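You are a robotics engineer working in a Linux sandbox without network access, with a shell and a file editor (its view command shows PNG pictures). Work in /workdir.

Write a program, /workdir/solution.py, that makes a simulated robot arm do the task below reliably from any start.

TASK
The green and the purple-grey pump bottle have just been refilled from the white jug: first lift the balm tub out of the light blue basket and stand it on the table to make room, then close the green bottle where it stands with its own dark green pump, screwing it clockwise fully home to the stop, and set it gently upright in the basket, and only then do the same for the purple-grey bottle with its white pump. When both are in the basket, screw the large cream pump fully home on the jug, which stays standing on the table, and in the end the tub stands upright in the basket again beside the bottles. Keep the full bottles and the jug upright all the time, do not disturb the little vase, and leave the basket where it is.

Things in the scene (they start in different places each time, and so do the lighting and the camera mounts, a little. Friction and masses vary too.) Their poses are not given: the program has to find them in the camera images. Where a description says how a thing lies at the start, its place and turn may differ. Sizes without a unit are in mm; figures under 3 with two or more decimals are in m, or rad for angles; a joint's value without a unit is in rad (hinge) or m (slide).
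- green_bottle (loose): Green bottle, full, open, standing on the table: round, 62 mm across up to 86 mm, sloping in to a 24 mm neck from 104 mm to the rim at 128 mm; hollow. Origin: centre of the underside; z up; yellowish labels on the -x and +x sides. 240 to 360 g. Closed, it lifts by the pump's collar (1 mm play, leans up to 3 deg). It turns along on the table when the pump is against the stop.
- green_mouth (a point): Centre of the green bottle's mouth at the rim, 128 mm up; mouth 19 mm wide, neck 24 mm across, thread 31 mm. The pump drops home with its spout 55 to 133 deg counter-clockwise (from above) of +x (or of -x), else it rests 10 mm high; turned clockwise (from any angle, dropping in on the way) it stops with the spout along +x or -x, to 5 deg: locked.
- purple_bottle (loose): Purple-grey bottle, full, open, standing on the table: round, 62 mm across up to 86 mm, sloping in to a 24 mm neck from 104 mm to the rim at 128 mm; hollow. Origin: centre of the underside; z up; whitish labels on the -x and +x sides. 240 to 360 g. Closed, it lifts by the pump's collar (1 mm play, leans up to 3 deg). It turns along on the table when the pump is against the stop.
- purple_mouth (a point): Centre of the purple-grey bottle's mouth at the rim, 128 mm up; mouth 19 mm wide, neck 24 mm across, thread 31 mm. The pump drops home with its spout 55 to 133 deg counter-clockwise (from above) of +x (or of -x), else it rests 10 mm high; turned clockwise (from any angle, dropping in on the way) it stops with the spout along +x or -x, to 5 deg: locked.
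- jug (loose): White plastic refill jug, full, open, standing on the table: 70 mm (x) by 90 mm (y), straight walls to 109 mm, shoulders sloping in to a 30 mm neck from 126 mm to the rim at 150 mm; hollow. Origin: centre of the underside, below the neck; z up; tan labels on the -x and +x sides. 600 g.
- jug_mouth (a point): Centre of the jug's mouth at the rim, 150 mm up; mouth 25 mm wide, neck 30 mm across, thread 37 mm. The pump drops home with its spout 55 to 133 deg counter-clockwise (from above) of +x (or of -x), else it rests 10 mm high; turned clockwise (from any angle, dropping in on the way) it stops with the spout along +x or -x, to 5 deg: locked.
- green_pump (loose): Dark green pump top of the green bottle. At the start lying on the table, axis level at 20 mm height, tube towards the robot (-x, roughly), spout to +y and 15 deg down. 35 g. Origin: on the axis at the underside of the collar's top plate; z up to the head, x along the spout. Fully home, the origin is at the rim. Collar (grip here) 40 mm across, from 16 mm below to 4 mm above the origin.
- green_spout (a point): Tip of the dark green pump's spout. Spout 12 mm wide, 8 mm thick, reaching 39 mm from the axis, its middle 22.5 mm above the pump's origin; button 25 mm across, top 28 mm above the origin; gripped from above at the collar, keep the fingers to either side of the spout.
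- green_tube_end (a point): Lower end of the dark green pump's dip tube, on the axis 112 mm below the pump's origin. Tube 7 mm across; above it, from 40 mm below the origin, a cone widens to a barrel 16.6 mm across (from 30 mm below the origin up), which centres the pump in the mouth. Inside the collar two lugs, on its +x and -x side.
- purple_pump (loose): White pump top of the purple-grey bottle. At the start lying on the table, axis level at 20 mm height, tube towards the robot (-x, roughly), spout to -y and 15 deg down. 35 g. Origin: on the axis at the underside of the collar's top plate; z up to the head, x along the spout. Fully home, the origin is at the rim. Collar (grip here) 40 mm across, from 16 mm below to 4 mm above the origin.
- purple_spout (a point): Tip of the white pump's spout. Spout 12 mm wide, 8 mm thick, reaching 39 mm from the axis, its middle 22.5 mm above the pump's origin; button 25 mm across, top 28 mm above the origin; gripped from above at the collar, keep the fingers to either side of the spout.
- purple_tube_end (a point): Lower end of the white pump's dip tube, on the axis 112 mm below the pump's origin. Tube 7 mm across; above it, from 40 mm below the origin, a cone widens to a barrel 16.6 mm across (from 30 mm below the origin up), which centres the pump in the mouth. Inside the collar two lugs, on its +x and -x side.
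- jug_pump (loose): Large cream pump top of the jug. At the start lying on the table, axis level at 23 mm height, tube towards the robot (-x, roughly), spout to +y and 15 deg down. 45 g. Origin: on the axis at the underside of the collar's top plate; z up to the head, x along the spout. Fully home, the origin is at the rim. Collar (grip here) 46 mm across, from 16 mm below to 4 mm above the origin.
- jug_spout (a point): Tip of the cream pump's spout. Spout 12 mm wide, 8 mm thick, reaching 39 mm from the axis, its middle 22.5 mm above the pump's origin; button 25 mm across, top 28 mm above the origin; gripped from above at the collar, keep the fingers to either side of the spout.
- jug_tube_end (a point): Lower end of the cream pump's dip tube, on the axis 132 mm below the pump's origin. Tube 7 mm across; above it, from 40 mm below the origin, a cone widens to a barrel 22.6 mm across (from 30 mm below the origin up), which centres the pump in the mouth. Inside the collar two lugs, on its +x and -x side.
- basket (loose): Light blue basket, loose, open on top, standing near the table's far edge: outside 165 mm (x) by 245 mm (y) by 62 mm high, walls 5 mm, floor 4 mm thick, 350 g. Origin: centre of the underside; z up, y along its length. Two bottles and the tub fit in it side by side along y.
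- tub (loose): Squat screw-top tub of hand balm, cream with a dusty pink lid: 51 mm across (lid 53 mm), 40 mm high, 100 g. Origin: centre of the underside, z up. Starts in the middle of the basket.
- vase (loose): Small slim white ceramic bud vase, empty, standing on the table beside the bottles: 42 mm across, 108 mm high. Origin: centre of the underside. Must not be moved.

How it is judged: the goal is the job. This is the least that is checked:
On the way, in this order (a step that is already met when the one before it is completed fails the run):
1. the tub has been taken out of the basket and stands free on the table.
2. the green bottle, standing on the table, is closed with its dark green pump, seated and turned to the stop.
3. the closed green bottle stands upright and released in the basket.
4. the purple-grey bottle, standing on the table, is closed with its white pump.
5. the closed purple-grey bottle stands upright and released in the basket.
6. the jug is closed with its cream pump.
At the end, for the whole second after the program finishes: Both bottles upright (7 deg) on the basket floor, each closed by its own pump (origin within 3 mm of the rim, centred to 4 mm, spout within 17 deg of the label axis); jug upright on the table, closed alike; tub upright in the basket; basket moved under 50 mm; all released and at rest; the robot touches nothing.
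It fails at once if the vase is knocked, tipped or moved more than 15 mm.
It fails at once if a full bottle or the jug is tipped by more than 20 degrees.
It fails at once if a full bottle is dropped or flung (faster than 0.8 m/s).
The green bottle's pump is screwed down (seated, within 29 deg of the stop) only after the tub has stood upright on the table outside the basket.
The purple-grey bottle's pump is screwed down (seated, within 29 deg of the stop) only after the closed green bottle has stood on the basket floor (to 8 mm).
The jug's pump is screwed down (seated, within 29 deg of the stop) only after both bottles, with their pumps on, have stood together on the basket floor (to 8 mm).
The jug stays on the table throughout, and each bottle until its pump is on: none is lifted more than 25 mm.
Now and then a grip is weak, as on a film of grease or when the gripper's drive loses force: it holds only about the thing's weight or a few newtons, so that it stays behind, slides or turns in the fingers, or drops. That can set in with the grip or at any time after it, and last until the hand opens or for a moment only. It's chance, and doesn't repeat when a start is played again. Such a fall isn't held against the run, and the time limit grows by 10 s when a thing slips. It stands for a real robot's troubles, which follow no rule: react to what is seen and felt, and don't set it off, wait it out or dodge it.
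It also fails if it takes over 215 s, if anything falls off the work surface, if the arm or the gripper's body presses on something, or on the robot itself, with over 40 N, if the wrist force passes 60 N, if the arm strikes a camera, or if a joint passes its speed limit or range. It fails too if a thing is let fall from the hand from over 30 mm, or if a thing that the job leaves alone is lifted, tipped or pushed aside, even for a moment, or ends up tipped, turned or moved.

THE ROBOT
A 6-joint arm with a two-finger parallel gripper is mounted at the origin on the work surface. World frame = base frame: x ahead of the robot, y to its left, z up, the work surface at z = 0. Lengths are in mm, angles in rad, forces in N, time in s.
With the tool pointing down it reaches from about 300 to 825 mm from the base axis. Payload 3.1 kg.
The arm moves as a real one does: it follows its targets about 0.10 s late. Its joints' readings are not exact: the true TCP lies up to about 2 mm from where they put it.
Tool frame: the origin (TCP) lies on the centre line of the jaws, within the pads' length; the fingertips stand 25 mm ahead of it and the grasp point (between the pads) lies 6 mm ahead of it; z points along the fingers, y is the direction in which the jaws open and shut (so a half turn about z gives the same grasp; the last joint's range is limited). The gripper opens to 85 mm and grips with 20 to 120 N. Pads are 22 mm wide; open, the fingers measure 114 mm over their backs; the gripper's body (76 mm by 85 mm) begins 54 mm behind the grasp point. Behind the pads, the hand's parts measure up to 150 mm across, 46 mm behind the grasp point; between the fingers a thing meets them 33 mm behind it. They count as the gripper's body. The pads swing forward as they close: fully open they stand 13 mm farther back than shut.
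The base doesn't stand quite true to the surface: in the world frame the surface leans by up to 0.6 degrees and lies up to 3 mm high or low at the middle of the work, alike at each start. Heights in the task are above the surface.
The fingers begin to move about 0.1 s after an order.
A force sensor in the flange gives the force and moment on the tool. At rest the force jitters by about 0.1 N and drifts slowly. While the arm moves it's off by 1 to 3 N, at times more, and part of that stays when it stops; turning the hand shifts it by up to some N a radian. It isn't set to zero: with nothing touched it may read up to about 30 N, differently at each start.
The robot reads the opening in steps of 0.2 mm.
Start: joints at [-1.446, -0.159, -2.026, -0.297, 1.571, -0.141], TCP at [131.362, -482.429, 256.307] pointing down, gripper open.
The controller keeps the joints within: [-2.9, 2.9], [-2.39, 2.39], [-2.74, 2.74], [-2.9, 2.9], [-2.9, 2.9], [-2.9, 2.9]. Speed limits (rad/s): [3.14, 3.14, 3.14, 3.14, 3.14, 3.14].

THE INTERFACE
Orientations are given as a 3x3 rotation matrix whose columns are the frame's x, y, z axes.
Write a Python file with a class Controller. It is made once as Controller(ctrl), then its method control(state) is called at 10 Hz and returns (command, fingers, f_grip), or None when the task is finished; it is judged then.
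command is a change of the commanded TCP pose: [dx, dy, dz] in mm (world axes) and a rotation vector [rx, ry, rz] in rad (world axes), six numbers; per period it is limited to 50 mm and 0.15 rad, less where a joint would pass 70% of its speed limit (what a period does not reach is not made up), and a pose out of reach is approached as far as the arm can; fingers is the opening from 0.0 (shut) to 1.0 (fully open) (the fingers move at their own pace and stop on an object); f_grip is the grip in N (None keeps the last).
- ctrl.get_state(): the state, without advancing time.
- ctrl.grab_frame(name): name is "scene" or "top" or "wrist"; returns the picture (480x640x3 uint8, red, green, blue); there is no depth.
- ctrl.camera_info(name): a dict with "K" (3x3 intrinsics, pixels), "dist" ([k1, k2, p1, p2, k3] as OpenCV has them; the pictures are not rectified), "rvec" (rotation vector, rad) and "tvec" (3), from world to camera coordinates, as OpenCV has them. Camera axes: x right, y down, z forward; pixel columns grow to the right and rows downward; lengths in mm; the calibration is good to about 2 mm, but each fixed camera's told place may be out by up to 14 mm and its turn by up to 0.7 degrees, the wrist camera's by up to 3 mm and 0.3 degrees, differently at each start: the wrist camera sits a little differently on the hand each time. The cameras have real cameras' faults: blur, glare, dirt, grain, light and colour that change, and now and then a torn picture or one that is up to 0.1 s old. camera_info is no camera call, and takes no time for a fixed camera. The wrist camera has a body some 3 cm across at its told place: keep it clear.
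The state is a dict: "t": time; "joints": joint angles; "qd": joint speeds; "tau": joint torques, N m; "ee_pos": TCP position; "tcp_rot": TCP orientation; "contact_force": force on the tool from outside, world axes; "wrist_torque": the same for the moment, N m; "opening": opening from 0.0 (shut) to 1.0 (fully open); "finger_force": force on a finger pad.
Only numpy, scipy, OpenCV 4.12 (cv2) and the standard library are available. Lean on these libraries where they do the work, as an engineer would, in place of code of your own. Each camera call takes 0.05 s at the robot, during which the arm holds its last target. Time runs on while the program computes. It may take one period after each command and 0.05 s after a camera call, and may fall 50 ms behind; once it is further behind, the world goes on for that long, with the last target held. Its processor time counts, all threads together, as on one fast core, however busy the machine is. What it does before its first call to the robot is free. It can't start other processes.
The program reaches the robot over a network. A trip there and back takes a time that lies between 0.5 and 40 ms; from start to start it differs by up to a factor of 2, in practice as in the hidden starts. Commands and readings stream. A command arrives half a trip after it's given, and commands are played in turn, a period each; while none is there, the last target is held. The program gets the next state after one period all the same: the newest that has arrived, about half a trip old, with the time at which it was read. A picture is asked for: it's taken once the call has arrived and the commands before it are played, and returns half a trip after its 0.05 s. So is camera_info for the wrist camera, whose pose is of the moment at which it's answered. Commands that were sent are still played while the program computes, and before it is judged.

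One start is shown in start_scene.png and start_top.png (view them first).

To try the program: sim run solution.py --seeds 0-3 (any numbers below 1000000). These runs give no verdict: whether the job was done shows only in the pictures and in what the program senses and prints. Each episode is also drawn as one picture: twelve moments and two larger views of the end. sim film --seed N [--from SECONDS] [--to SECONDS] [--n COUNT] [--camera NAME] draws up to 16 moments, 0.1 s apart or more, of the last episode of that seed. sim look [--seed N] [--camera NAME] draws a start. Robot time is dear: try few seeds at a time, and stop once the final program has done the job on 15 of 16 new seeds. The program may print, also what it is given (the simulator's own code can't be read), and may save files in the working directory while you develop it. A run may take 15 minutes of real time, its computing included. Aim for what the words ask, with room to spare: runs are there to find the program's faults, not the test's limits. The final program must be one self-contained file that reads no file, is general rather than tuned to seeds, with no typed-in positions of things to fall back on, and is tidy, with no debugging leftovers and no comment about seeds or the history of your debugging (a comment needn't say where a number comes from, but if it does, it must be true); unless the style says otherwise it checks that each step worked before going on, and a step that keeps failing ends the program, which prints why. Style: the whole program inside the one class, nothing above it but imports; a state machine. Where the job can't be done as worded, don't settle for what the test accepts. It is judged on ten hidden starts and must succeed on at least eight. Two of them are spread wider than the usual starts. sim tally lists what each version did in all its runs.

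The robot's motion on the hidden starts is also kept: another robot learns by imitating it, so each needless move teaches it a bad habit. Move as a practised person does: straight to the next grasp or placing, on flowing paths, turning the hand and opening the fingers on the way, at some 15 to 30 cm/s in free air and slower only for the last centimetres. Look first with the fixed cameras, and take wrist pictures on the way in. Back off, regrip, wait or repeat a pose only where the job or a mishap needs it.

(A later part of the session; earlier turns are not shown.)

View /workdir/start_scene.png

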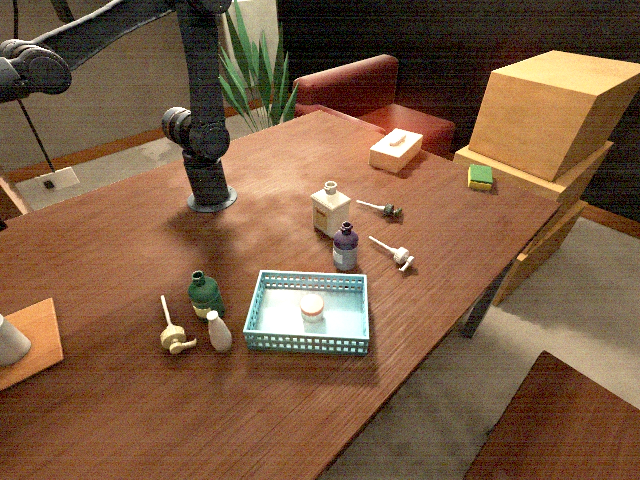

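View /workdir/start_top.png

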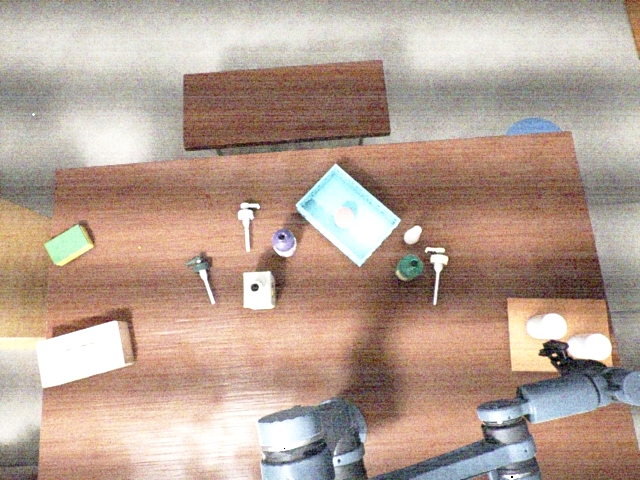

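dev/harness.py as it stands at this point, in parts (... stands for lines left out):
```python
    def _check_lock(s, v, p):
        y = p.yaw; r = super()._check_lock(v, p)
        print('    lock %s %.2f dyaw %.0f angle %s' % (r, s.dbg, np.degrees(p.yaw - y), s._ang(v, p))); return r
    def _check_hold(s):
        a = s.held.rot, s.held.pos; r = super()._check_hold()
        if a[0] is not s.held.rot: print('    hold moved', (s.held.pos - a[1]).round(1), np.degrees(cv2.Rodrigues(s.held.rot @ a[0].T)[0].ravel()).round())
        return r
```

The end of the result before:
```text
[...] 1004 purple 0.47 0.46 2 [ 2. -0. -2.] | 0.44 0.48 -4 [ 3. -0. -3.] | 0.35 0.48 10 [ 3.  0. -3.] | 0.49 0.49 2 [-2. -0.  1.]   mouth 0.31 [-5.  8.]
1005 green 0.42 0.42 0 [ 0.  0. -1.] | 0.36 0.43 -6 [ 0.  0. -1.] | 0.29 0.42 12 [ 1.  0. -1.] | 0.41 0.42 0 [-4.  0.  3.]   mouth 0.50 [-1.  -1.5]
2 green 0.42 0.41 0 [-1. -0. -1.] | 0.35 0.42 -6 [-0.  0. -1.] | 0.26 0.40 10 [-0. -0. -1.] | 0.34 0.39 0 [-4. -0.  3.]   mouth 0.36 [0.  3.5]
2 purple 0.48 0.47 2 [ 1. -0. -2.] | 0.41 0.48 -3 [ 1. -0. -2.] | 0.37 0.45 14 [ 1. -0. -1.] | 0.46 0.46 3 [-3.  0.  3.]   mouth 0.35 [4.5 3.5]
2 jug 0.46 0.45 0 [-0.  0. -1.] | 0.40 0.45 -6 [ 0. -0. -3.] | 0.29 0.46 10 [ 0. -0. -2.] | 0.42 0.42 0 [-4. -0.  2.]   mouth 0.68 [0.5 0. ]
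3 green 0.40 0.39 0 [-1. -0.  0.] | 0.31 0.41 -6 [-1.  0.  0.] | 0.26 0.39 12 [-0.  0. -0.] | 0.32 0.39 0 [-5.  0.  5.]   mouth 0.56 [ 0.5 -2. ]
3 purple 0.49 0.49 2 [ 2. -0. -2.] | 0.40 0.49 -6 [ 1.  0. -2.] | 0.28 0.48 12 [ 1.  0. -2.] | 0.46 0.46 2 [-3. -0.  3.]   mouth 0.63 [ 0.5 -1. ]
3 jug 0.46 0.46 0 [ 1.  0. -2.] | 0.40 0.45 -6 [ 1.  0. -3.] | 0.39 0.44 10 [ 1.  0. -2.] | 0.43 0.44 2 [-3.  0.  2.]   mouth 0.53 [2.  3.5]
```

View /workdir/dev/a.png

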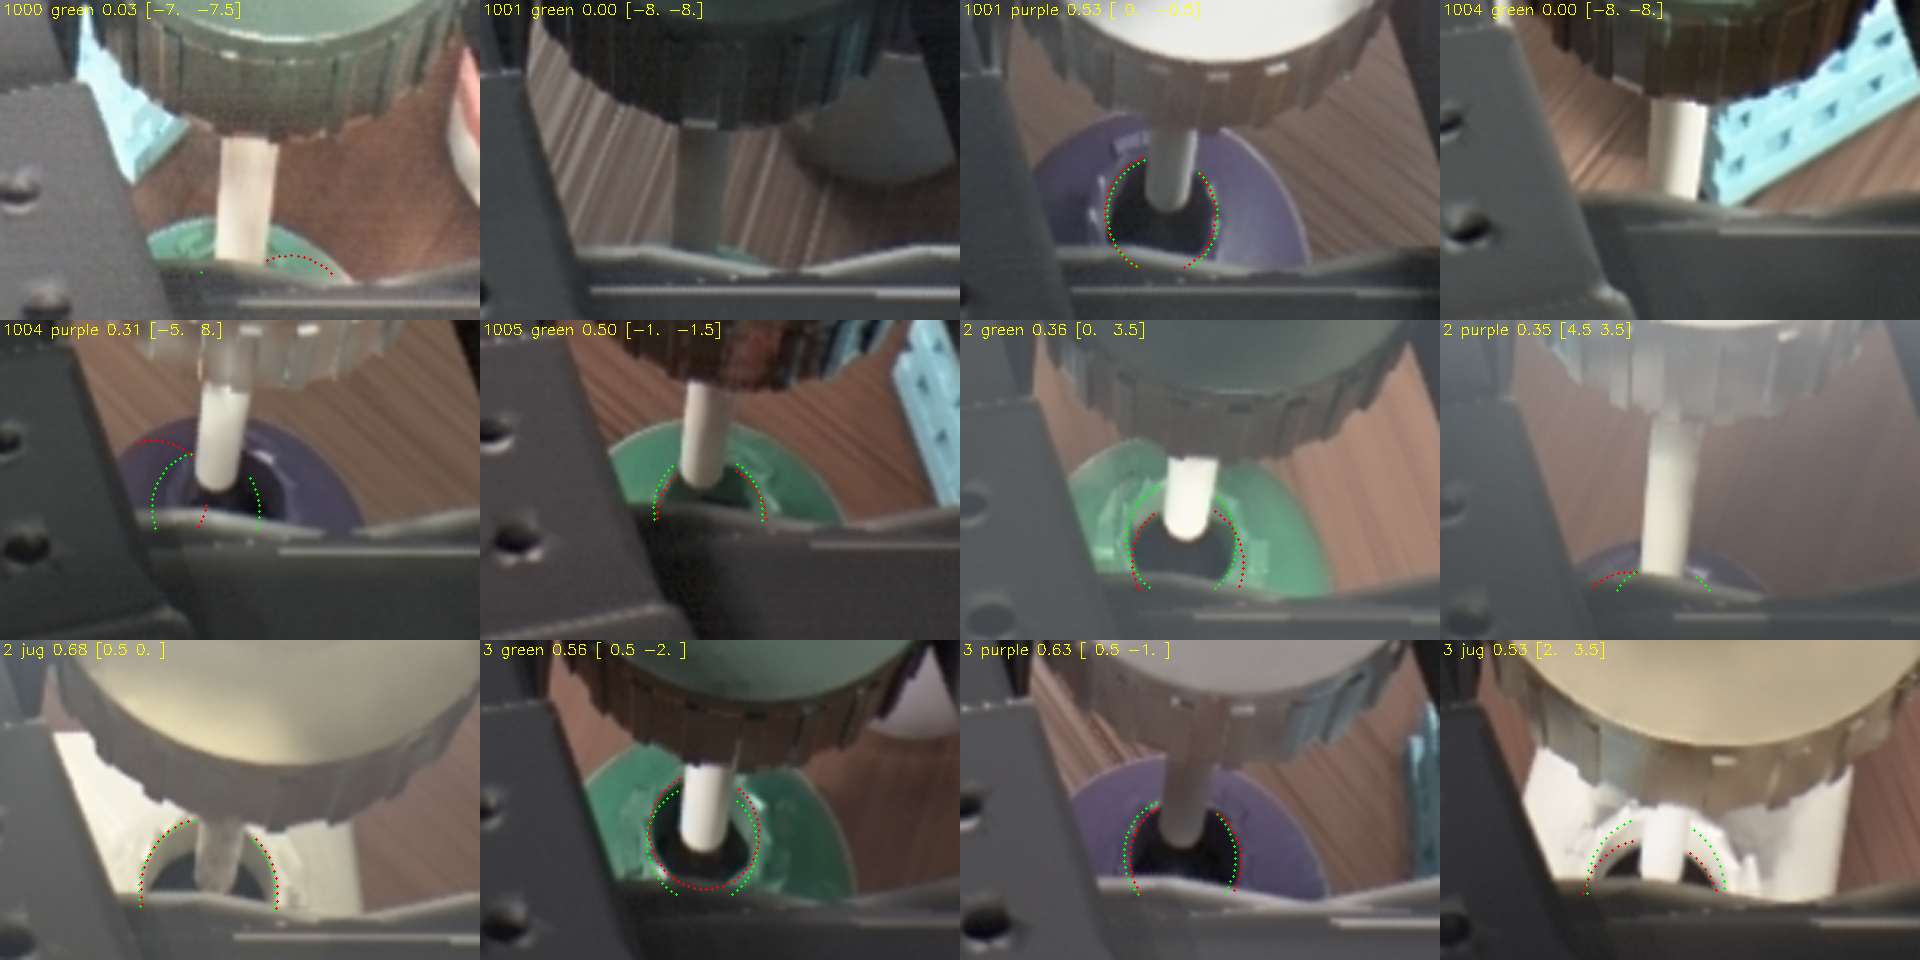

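```bash
cd /workdir/dev; sed -i 's/self._variant(pump, slice(0).*//' t12.py; python3 t12.py 1004 1001; cp a.png b.png; python3 plot.py stow,insert,screw 1004 1001; cp a.png c.png; python3 pics.py pick_pump 1 1000 1004
```

View /workdir/dev/a.png

View /workdir/dev/b.png

View /workdir/dev/c.png

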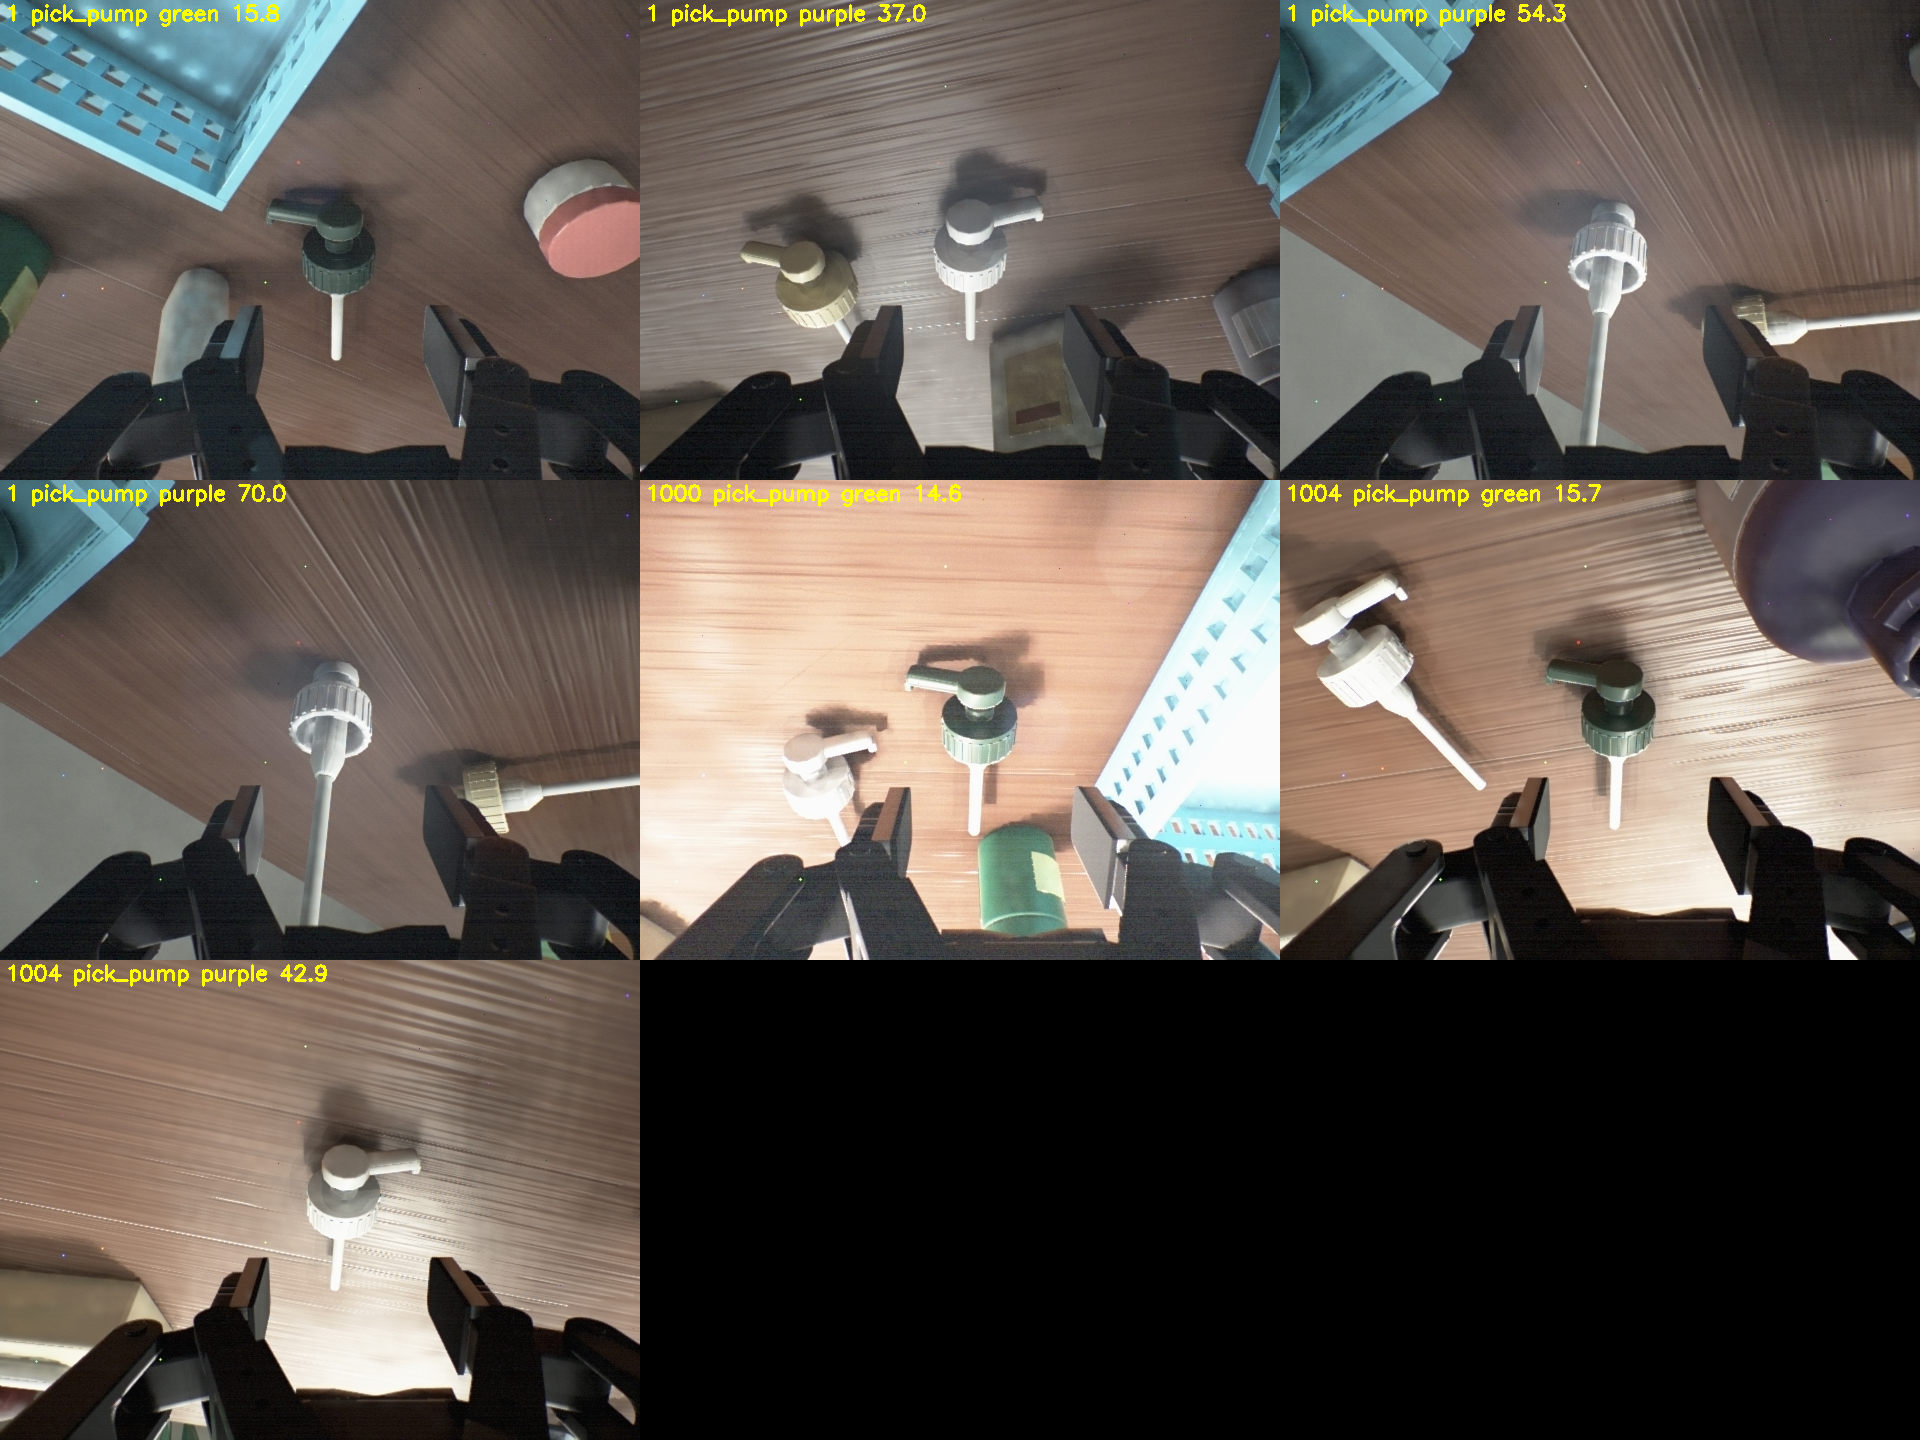

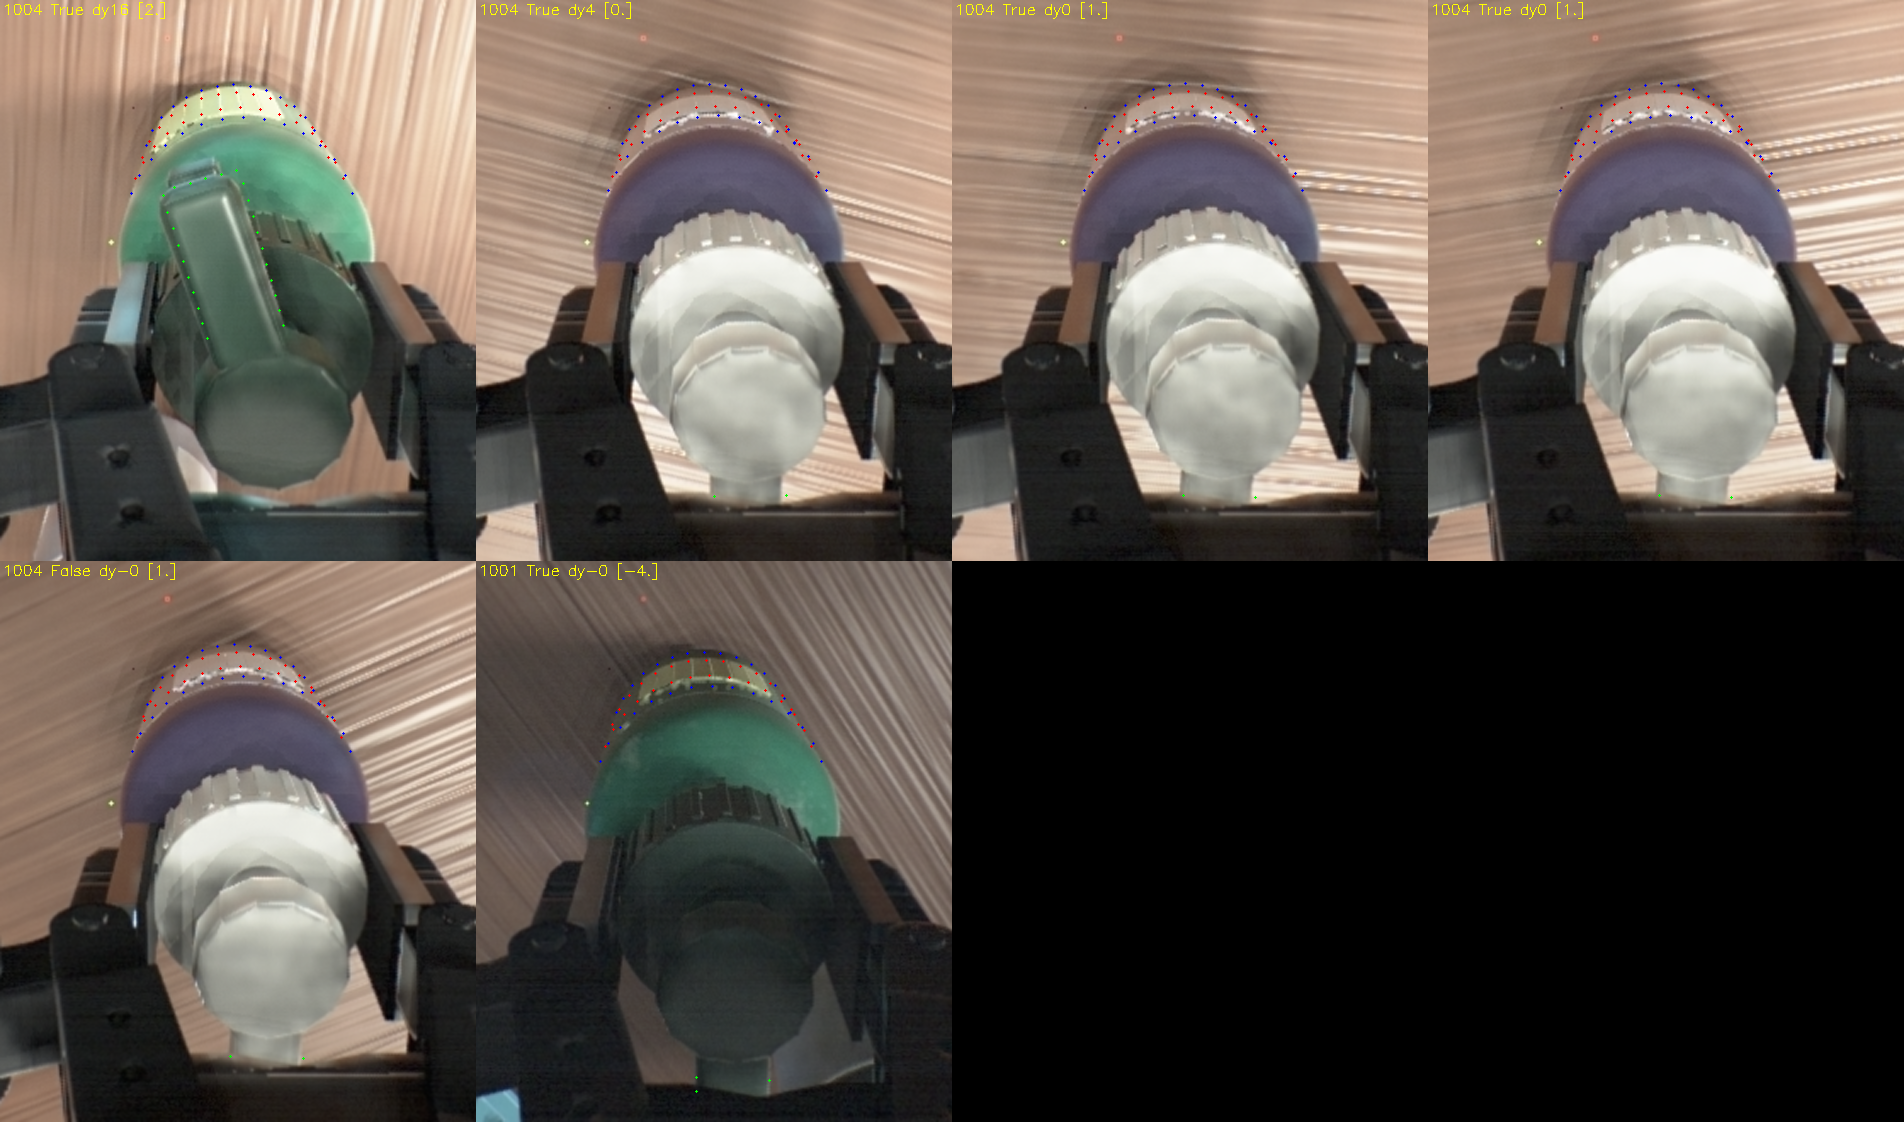

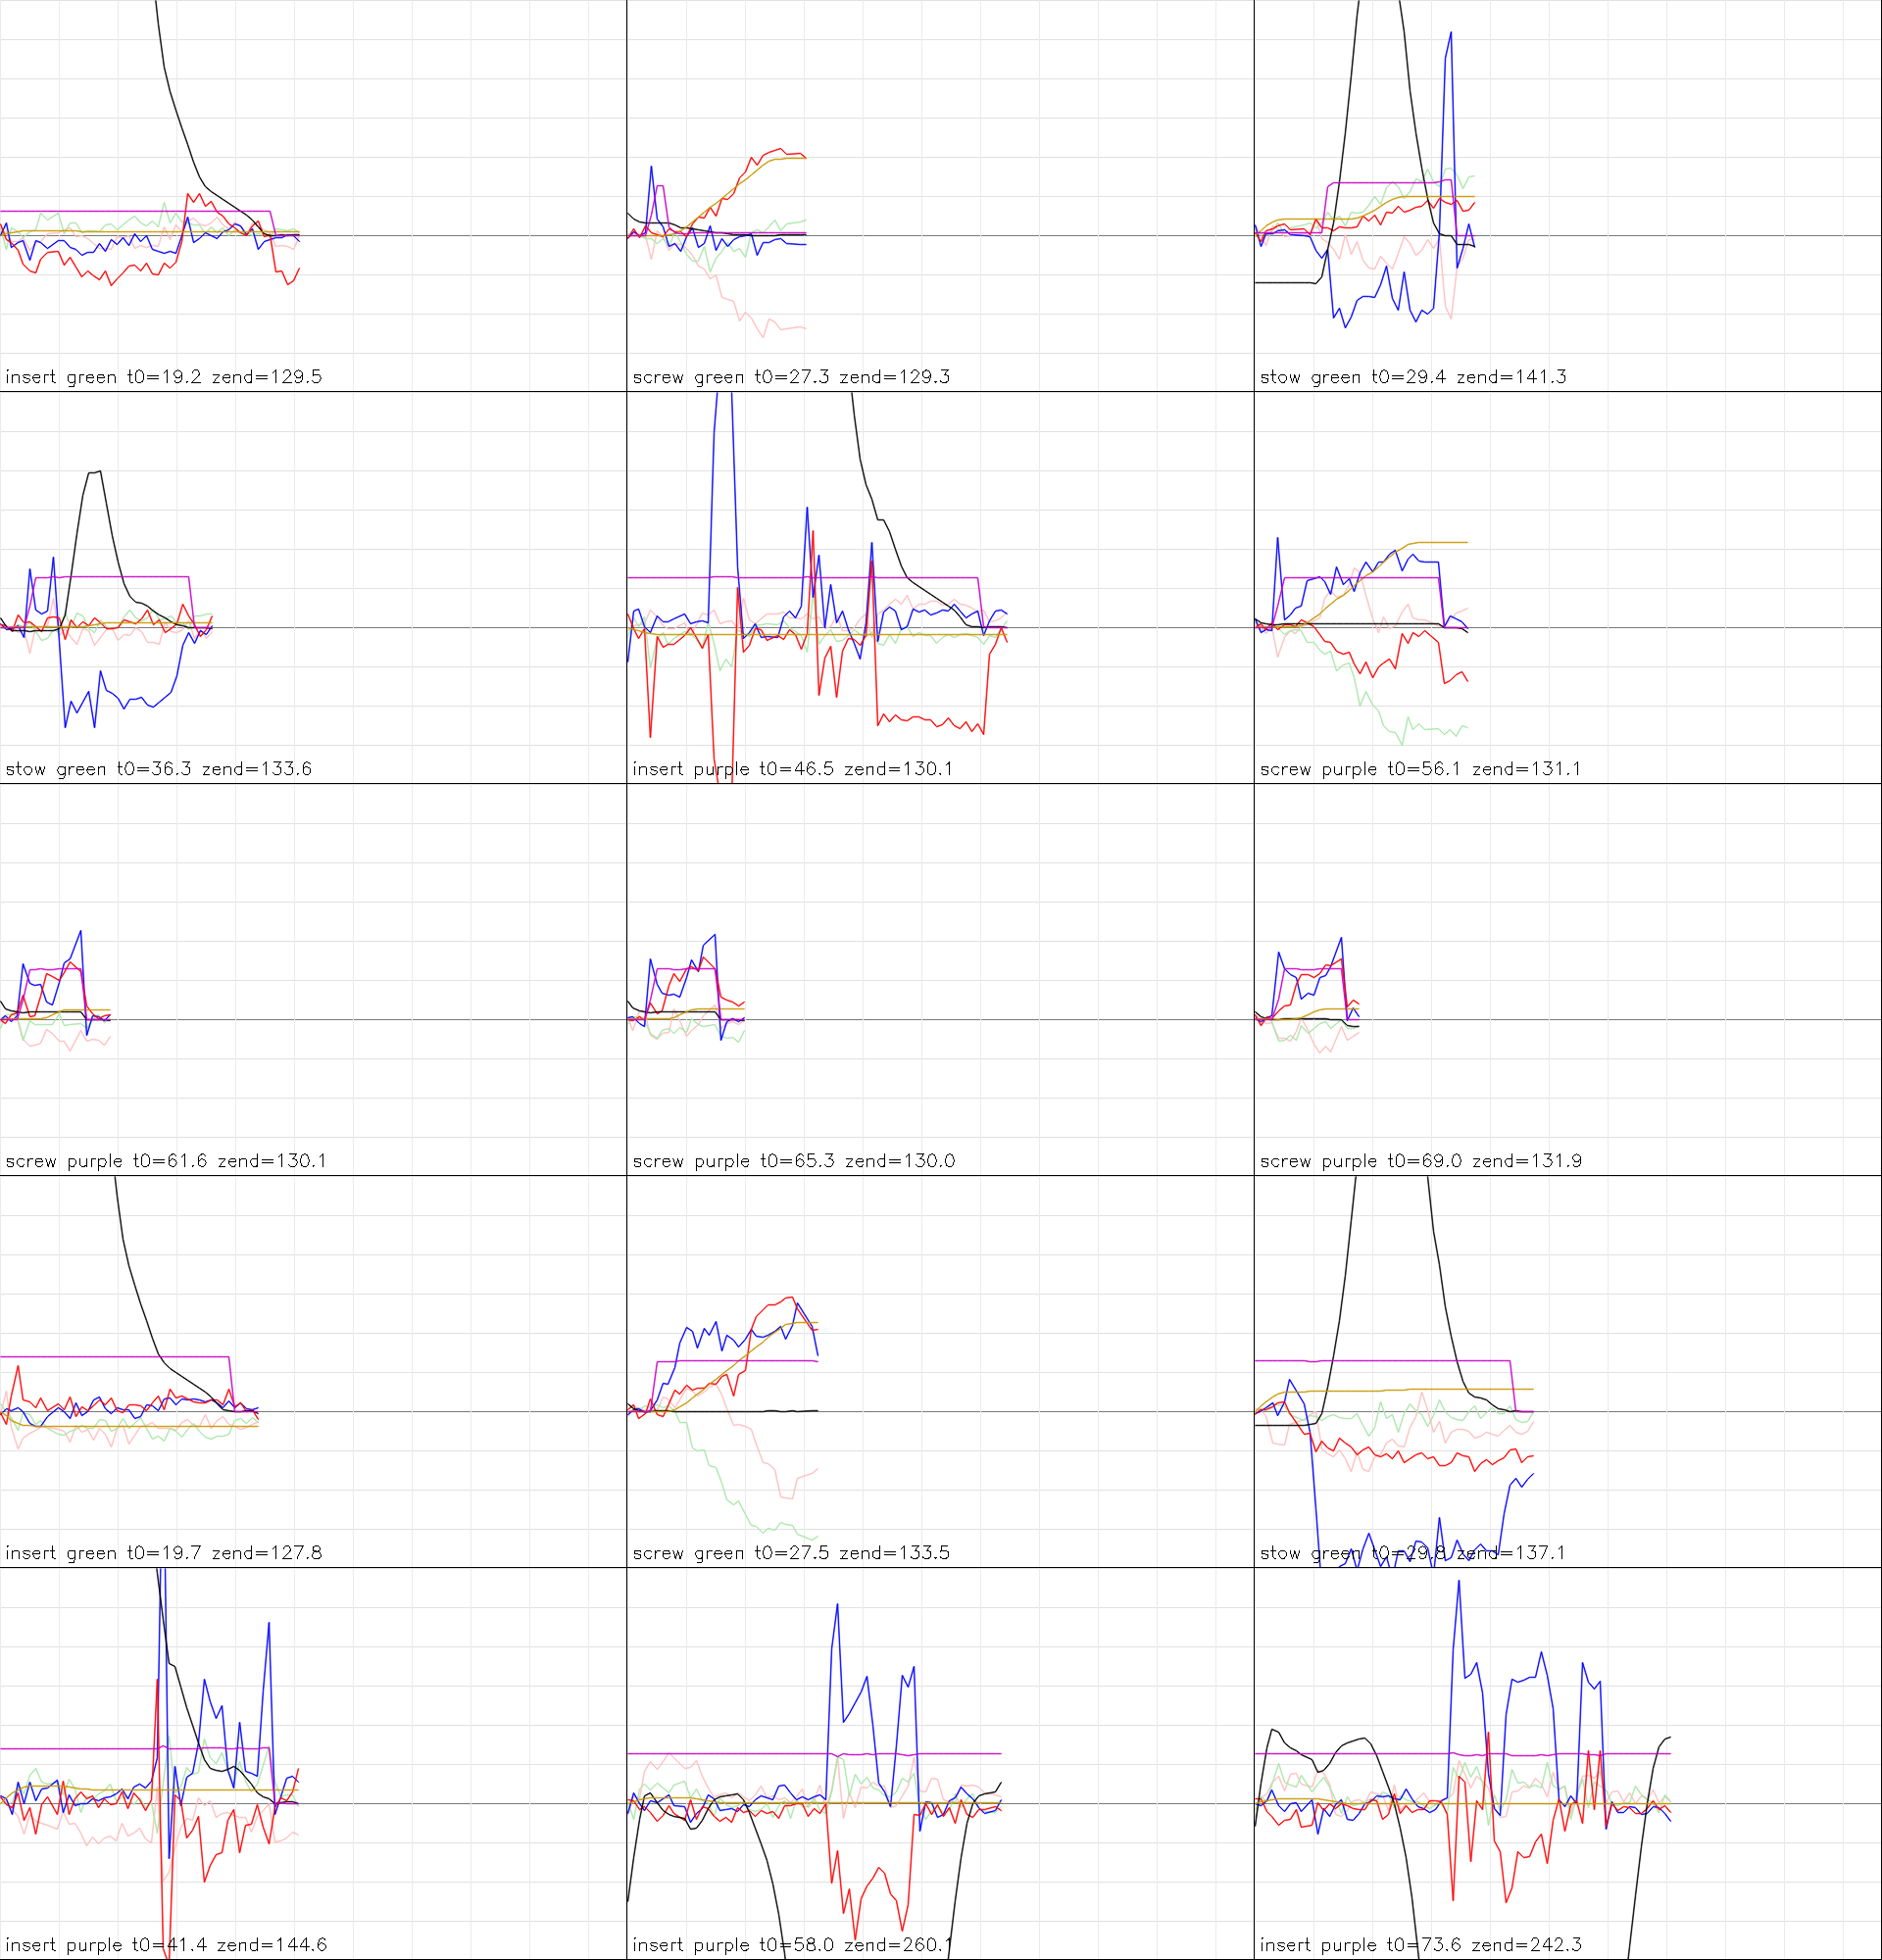

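```bash
cd /workdir; python3 - <<'E'
s=open('solution.py').read()
def sub(a,b,new):
    global s
    i=s.index(a); j=s.index(b,i) if b else len(s); s=s[:i]+new+s[j:]
def rep(a,b):
    global s
    assert a in s,a
    s=s.replace(a,b)
sub('    def _state_overview','    def _state_pick_tub','')
rep('if missing else "overview"','if missing else "pick_tub"')
rep('''        if not (yield from self._look([tub], 22)):
            self.lost = tub''','''        if not (yield from self._look(tub, 34 if tub.seen_from == np.inf else 10)):
            self.lost = tub''')
rep('self._look([pump], 24)','self._look(pump, 24)'); rep('self._look([tub], 10)','self._look(tub, 10)')
sub('    def _state_carry_pump','    def _state_regrip','''    def _state_carry_pump(self):
        """Turn the pump upright on the way to its vessel; see how it sits in the fingers, and where the mouth is."""
        vessel, pump = self._pair()
        if (yield from self._travel([(self._viewpoint(vessel, pump), self.FAST)], self._slipped)):
            return self._after_slip()
        yield from self._settle()
        view = self._wrist_view()
        if not self._check_hold(view):
            return self._retry("put_back", f"the {pump.name} has turned in the fingers")
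        rot, pos = self._held_frame()
        if not self._measure(self._behind(view, [corners @ rot.T + pos for corners, _ in pump.parts]), vessel, 20):
            return self._retry("carry_pump", f"cannot see the {vessel.name}")
        cost, pump.heading, room = self._plan_insertion(vessel, pump, self.held, self.pose, 2.0)
        if room < 0:
            return self._retry("put_back", f"no room to set the {pump.name} in as it is held")
        return "insert"

    def _state_insert(self):
        """Feed the pump into the mouth and let go of it."""
        vessel, pump = self._pair()
        start = self._pump_over(vessel, pump.heading, pump.tube + 12)[0]
        ahead = self._rotations([start])[0][:, 2] * (1, 1, 0)
        start = self._shifted(start, (0, 0, 5, -5)[pump.misses % 4] * ahead / np.linalg.norm(ahead))
        if (yield from self._travel([(self._shifted(start, self.UP * 14), self.FAST * 0.8), (start, self.SLOW)], self._slipped)):
            return self._after_slip()
        expected = self._drops_home(vessel, pump.heading)
        height, blocked = yield from self._feed(start, pump, 2.0 if expected else self.PROUD + 2)
        if self._slipped() and height > pump.tube - 20:
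            return self._after_slip()
        if blocked and height > 18 and not self._slipped():
            pump.misses += 1
            self.way_out = [(self._shifted(start, self.UP * 14), self.NEAR)]
            return self._retry("carry_pump", f"the {pump.name} stuck {height:.0f} mm over the rim")
        pump.settled, pump.turned = expected and not (blocked or self._weak()), False
        vessel.proud = self.PROUD if height > 5 else 0.0
        pump.pos, pump.yaw, pump.on = vessel.pos, pump.heading, vessel
        yield from self._release(self.STROKE)
        return "regrip"

''')
rep('''        self.width = 2 * pump.collar + 24
        if (yield from self._reach''','''        pump.locked = pump.locked or (pump.turned and not vessel.proud and self._turn_left(vessel, pump) < np.radians(7))
        if pump.locked and vessel.kind == "jug":
            return self._next_job()
        self.width = 2 * pump.collar + 24
        if (yield from self._reach''')
rep('np.radians(8 if vessel.kind == "jug" else 14))','np.radians(9 if vessel.kind == "jug" else 16))')
rep('''        pump.locked = seated and not self._slipped() and self._check_lock(vessel, pump)
        if not pump.locked:
            yield from self._release(self.STROKE)
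            return self._retry("regrip", f"the {pump.name} is not at the stop")
''','''        weak = self._slipped() or self._weak()
        pump.locked = self._check_lock(vessel, pump) and seated and not weak
        if not pump.locked:
            yield from self._release(self.STROKE)
            return self._retry("regrip", "the grip has gone weak" if weak else f"the {pump.name} is not at the stop")
''')
rep('''        self.lost = thing
        return "regrip" if''','''        return "regrip" if''')
rep('''    def _pushing(self''','''    def _weak(self):
        return self.now["finger_force"] < 0.25 * self.GRIP

    def _pushing(self''')
rep('or self.now["finger_force"] < 0.4 * self.GRIP:','or self._weak():')
sub('        thing, forces = self.held.thing, []','    def _place(self','''        thing, forces = self.held.thing, []

        def over(pose):
            return np.linalg.norm(self.now["ee_pos"][:2] - pose[:2]) < 8

        def interrupted():
            forces.append(self._force()[2])
            touched = over(goal) and len(forces) > 8 and forces[-1] - np.median(forces[-8:]) > 4.5
            return touched or self._slipped() or (self._weak() and over(self.held.origin))

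        felt = yield from self._travel([(self._shifted(goal, self.UP * 35), self.FAST), (self._shifted(goal, self.UP * 3), self.SLOW)], interrupted)
        if not felt:
            hanging = np.median(forces[-5:])
            felt = yield from self._follow([(self._shifted(goal, -self.UP * 4), self.CREEP)], lambda: self._force()[2] > hanging + 1.8)
        height = self.now["ee_pos"][2] - goal[2]
        if not over(goal) or (self._slipped() and height > 10):
            return self._after_slip()
        if height > 26:
            self.way_out = [(self._shifted(self.pose, self.UP * 30), self.NEAR)]
            return self._retry("put_back", f"the {thing.name} met something {height:.0f} mm over its place")
        rot, pos = self._held_frame()
        self._place(thing, pos[:2], self._heading(rot), floor)
        sure = felt and not self._slipped()
        yield from self._release(self.held.gap + 16)
        if sure:
            return self._next_job()
        self.lost = thing
        return self._retry("find", f"the {thing.name} was not felt to touch down")

''')
rep('''        heights = (2, 6, 7, 14, 19, 42, 62, pump.tube - 30, pump.tube - 6, pump.tube + 8, pump.tube + 14)
        speeds = (20, 20, 10, 10, 40, 50, 140, 140, 50, 50, 25)
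        rest, shift, stalled = self._force(), np.zeros(3), 0
        top = pump.tube + 14
        waits = 0
''','''        top = pump.tube + 12
        heights = (6, 7, 14, 19, 42, 62, top - 42, top - 18, top - 4, top)
        speeds = (20, 11, 11, 40, 50, 140, 140, 50, 50, 25)
        rest, shift, stalled, waits = self._force(), np.zeros(3), 0, 0
''')
rep('''            if height < 46 and aside > 1.2:
''','''            if 46 < height < top - 4:
                shift[:2] += 0.25 * np.clip(start[:2] - self.now["ee_pos"][:2], -2, 2)
            elif height < 46 and aside > 1.2:
''')
rep('riding < 2.2 and not self._slipped():','riding < 2.2 and not (self._slipped() or self._weak()):')
sub('    def _viewpoint','    def _tub_options','''    def _viewpoint(self, vessel, pump):
        """The pose nearest the way to the mouth, pump upright, from which the camera sees the vessel past the pump."""
        over = self._pump_over(vessel, pump.heading, pump.tube + 30)[0]
        tool = self._rotations([over])[0]
        carried = [corners @ self.held.rot.T + self.held.pos for corners, _ in pump.parts]
        view = self._behind(self._wrist_camera(np.zeros(3), np.eye(3)), self._hand_solids(self.held.gap) + carried)
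        shifts = (self._grid(self.FLAT, 240, 20) + np.multiply.outer((0, 40), self.UP)[:, None]).reshape(-1, 3)
        top = self._lathe((vessel.rim, 28), (80, 38 if vessel.kind == "bottle" else 55))[::4] + self._frame(vessel)[1]
        hidden = ~self._visible(view, (top - over[:3] - shifts[:, None]) @ tool)
        cost = (np.linalg.norm(over[:3] + shifts - self.pose[:3], axis=1) + 1.6 * np.linalg.norm(shifts, axis=1)
                + 200 * hidden[:, :8].sum(1) + 25 * hidden[:, 8:].sum(1))
        best = np.argsort(cost)[:150]
        poses = self._poses(over[:3] + shifts[best], np.broadcast_to(tool, (len(best), 3, 3)))
        room = self._clearance(poses, self.held.gap, self._obstacles(), self.held)
        return poses[np.argmin(cost[best] + 30 * np.maximum(22 - room, 0))]

''')
sub('    def _plan_pump','    # ------------------------------------------------------------------ models','''    def _plan_insertion(self, vessel, pump, load, coming, haste):
        """The (cost, heading, room) for setting the held pump in, best where it drops home with little turning."""
        headings = np.radians(np.arange(0, 360, 6))
        angles, votes = self._angles_to_stop(vessel, headings[:, None])
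        off = np.degrees(np.abs(angles - self.DROP_AIM))
        off += 6 * (vessel.kind == "jug") * np.sign(off - 39)
        # Resting high costs a longer turn; the edges of the opening, where the pump may catch, cost more.
        seating = np.average(np.interp(off, (0, 14, 24, 36, 44, 54), (0, 0.3, 1.5, 5, 5, 3)), axis=1, weights=np.exp(3 * (votes - votes.max())))
        low, high = (self._pump_over(vessel, headings, height, load) for height in (0, pump.tube + 30))
        room = np.where(self._arm(high)[3], self._clearance(low, self.STROKE, self._obstacles([pump, vessel])), -1000)
        way = high[:, :2] - coming[:2]
        onward = (self._rotations(high)[:, :2, 2] * way).sum(1) / (np.linalg.norm(way, axis=1) + 20)
        turning = haste * np.linalg.norm(high[:, 3:] - coming[3:], axis=1) + 0.7 * np.linalg.norm(low[:, 3:5], axis=1)
        cost = seating + turning - 0.7 * onward + 0.3 * np.maximum(18 - room, 0)
        k = cost.argmin()
        self.dbg3 = seating[k]
        return cost[k], headings[k], room[k]

    def _plan_pump(self, vessel, pump, near=None):
        """Choose the grip on the lying pump together with the heading at which it will be set in."""
        rot, pos = self._frame(pump)
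        grasps, rooms, awkward = self._pump_grasps(pump, self._obstacles([pump]))
        if near is not None:
            awkward += 6 * np.linalg.norm(grasps[:, 3:] - near[3:], axis=1)
        for refused in pump.refused:
            awkward += 12 * np.exp(-np.linalg.norm(grasps[:, 3:] - refused[3:], axis=1) / 0.15)
        best = None
        for g in np.argsort(awkward)[:10]:
            if best and awkward[g] + 1.5 > best.cost:
                break
            tool = self._rotations([grasps[g]])[0]
            load = SimpleNamespace(rot=tool.T @ rot, pos=tool.T @ (pos - grasps[g][:3]))
            cost, heading, room = self._plan_insertion(vessel, pump, load, grasps[g], 0.7)
            if best is None or awkward[g] + cost < best.cost:
                best = SimpleNamespace(cost=awkward[g] + cost, grasp=grasps[g], heading=heading, room=min(rooms[g], room), g=g, high=self.dbg3)
        return best

''')
rep('return np.array([(heading - vessel.yaw) % np.pi]), np.zeros(1)','return (heading - np.array([vessel.yaw])) % np.pi, np.zeros(1)')
rep('''        return [(x + c * u - s * v, y + s * u + c * v, thing.yaw, a, b, radius, top''','''        doubt = 5.0 * (thing.seen_from == np.inf and self.mount is not None and self.state != "survey")
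        return [(x + c * u - s * v, y + s * u + c * v, thing.yaw, a, b, radius + doubt, top''')
sub('        half = state["opening"]','    def _behind','''        hand = self._hand_solids(state["opening"] * self.STROKE)
        return self._behind(view, [corners @ state["tcp_rot"].T + state["ee_pos"] for corners in hand])

    def _hand_solids(self, gap):
        """The palm and the fingers as the wrist camera sees them, in the tool frame."""
        half, tip = gap / 2, self._fingertips(gap) - 2
        solids = [self._box((-40, 8), (-45, 45), (-60, -48))]
        for s in (-1, 1):
            solids += [self._box((-12, 12), (s * (half - 1), s * (half + 12)), (tip - 38, tip)),
                       self._box((-14, 19), (s * (0.8 * half - 3), s * 76), (-60, tip - 44))]
        return solids

''')
sub('    def _look(self','    def _shift_unseen','''    def _look(self, wanted, reach):
        """Let the hand come to rest and measure a thing with the wrist camera; True if it is seen."""
        yield from self._settle()
        return self._measure(self._wrist_view(), wanted, reach)

    def _measure(self, view, wanted, reach):
        """Fit the wanted thing in a wrist picture, and any other that is seen better than before."""
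        closed = [part for thing in self.things.values() if thing.on for part in (thing, thing.on)]
        skipped = [thing.name for thing in closed + [wanted] + ([self.held.thing] if self.held else [])]
        for thing in [wanted] + [t for t in self.things.values() if t.name not in skipped]:
            in_sight = self._visible(view, np.vstack(self._solids(thing))).mean()
            if thing is not wanted and in_sight < (0.45 if thing.kind == "basket" else 0.6):
                continue
            distance = np.linalg.norm(self._frame(thing)[1] - view.eye) / max(in_sight, 0.5) ** 2
            fresh = thing.seen_from == np.inf
            if thing is wanted or distance < min(0.75 * thing.seen_from, 1400 if fresh else 600):
                score, pos, yaw = self._refine(view, thing, reach if thing is wanted else 18 if fresh else 6)
                if score < (0.25 if thing is wanted else 0.42):
                    if thing is wanted:
                        return False
                    continue
                if fresh:
                    self._shift_unseen(pos - thing.pos)
                thing.pos, thing.yaw, thing.seen_from = pos, yaw, distance
            if thing.kind == "bottle":
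                thing.votes = thing.votes + self._label_votes(view, thing, thing.pos)
        return True

''')
rep('''        turning = thing.kind in ("pump", "jug", "basket")
''','''        turning = thing.kind in ("pump", "jug", "basket")
        model = self._variant(thing, 0) if thing.kind == "pump" else thing
        if thing.kind == "pump":
            model.marks = [thing.parts[0]] + model.marks[:1]
''')
rep('self._search(view, thing, *self._frame(thing, pos, yaw), self.FLAT, span','self._search(view, model, *self._frame(thing, pos, yaw), self.FLAT, span')
rep('inside) < 0)','inside) <= 0)')
sub('    def _check_mouth','    def _spout_heading','')
rep('''        self.dbg = '%.2f' % as_gripped
        if as_gripped > 0.6:
            return True
''','''        self.dbg = '%.2f' % as_gripped
''')
rep('if score > 1.4 * as_gripped:','if score > (1.0 if held.thing.misses else 1.1) * as_gripped:')
rep('''        pump.yaw, seen = self._spout_heading(view, pump, self._held_frame()[1], np.radians(48))
        self.dbg = seen
''','''        pump.yaw = self._spout_heading(view, pump, self._held_frame()[1], np.radians(48))
''')
rep('return pump.yaw + turns[np.argmax(scores)], max(scores)','self.dbg = max(scores)\n        return pump.yaw + turns[np.argmax(scores)] * (max(scores) > 0.22)')
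rep('else 180))[0]','else 180))')
rep('return seen > 0.2 and np.abs(','return np.abs(')
rep('< np.radians(11)','< np.radians(10)')
open('solution.py','w').write(s)
h=open('dev/harness.py').read()
h=h.replace("def _check_hold(s):","def _check_hold(s, v):").replace("super()._check_hold()","super()._check_hold(v); print('    hold', s.dbg)")
h+='''    def _drops_home(s, v, h):
        r = super()._drops_home(v, h); a, w = s._angles_to_stop(v, h)
        print('    drops', r, np.degrees(a[w > w.max() - .5]).round()); return r
'''
open('dev/harness.py','w').write(h)
E
cd dev; cat > t14.py <<'E'
from off import *
import time
for s in (1000,1001,1004,1005,2,3):
    L,c=load(s)
    for p in L['pic']:
        if p['state']!='pick_pump': continue
        v=at(c,p);t=c.things[p['job']+'_pump'];t0=time.process_time();sc,pos,yaw=c._refine(v,t,24);dt=time.process_time()-t0
        q=[x for x in L['pic'] if x['st']['t']>p['st']['t']][0]['things'][t.name]
        p0=t.pos;t.pos=p0+(0,60);s2=c._refine(v,t,24)[0];t.pos=p0+(-60,0);s3=c._refine(v,t,24)[0]
        print(s,p['job'],'%.2f'%sc,(pos-q['pos']).round(1),np.degrees(yaw-q['yaw']).round(1),'false %.2f %.2f'%(s2,s3),'%.2f'%dt)
E
python3 t14.py
```

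```text
1000 green 0.58 [0.5 0. ] 0.0 false 0.12 0.19 0.19
1001 green 0.58 [ 0.5 -0.5] -0.8 false 0.05 0.06 0.16
1001 purple 0.58 [ 1.  -0.5] -0.8 false 0.14 0.19 0.13
1001 purple 0.26 [ 5.5 11.5] -1.5 false 0.25 0.08 0.09
1001 purple 0.29 [ 6.  12.5] -1.5 false 0.25 0.08 0.07
1004 green 0.59 [0. 0.] 0.0 false 0.10 0.17 0.07
1004 purple 0.57 [2. 0.] 0.0 false 0.11 0.20 0.07
1005 green 0.59 [ 0.  -0.5] -0.8 false 0.09 0.17 0.08
1005 green 0.39 [-0.5  1.5] 0.8 false 0.26 0.12 0.07
1005 green 0.31 [-6.  1.] 4.5 false 0.24 0.21 0.07
1005 green 0.36 [-3.5  1. ] 2.2 false 0.28 0.21 0.06
Traceback (most recent call last):
  File "/workdir/dev/t14.py", line 8, in <module>
    q=[x for x in L['pic'] if x['st']['t']>p['st']['t']][0]['things'][t.name]
      ~~~~~~~~~~~~~~~~~~~~~~~~~~~~~~~~~~~~~~~~~~~~~~~~~~^^^
IndexError: list index out of range
```

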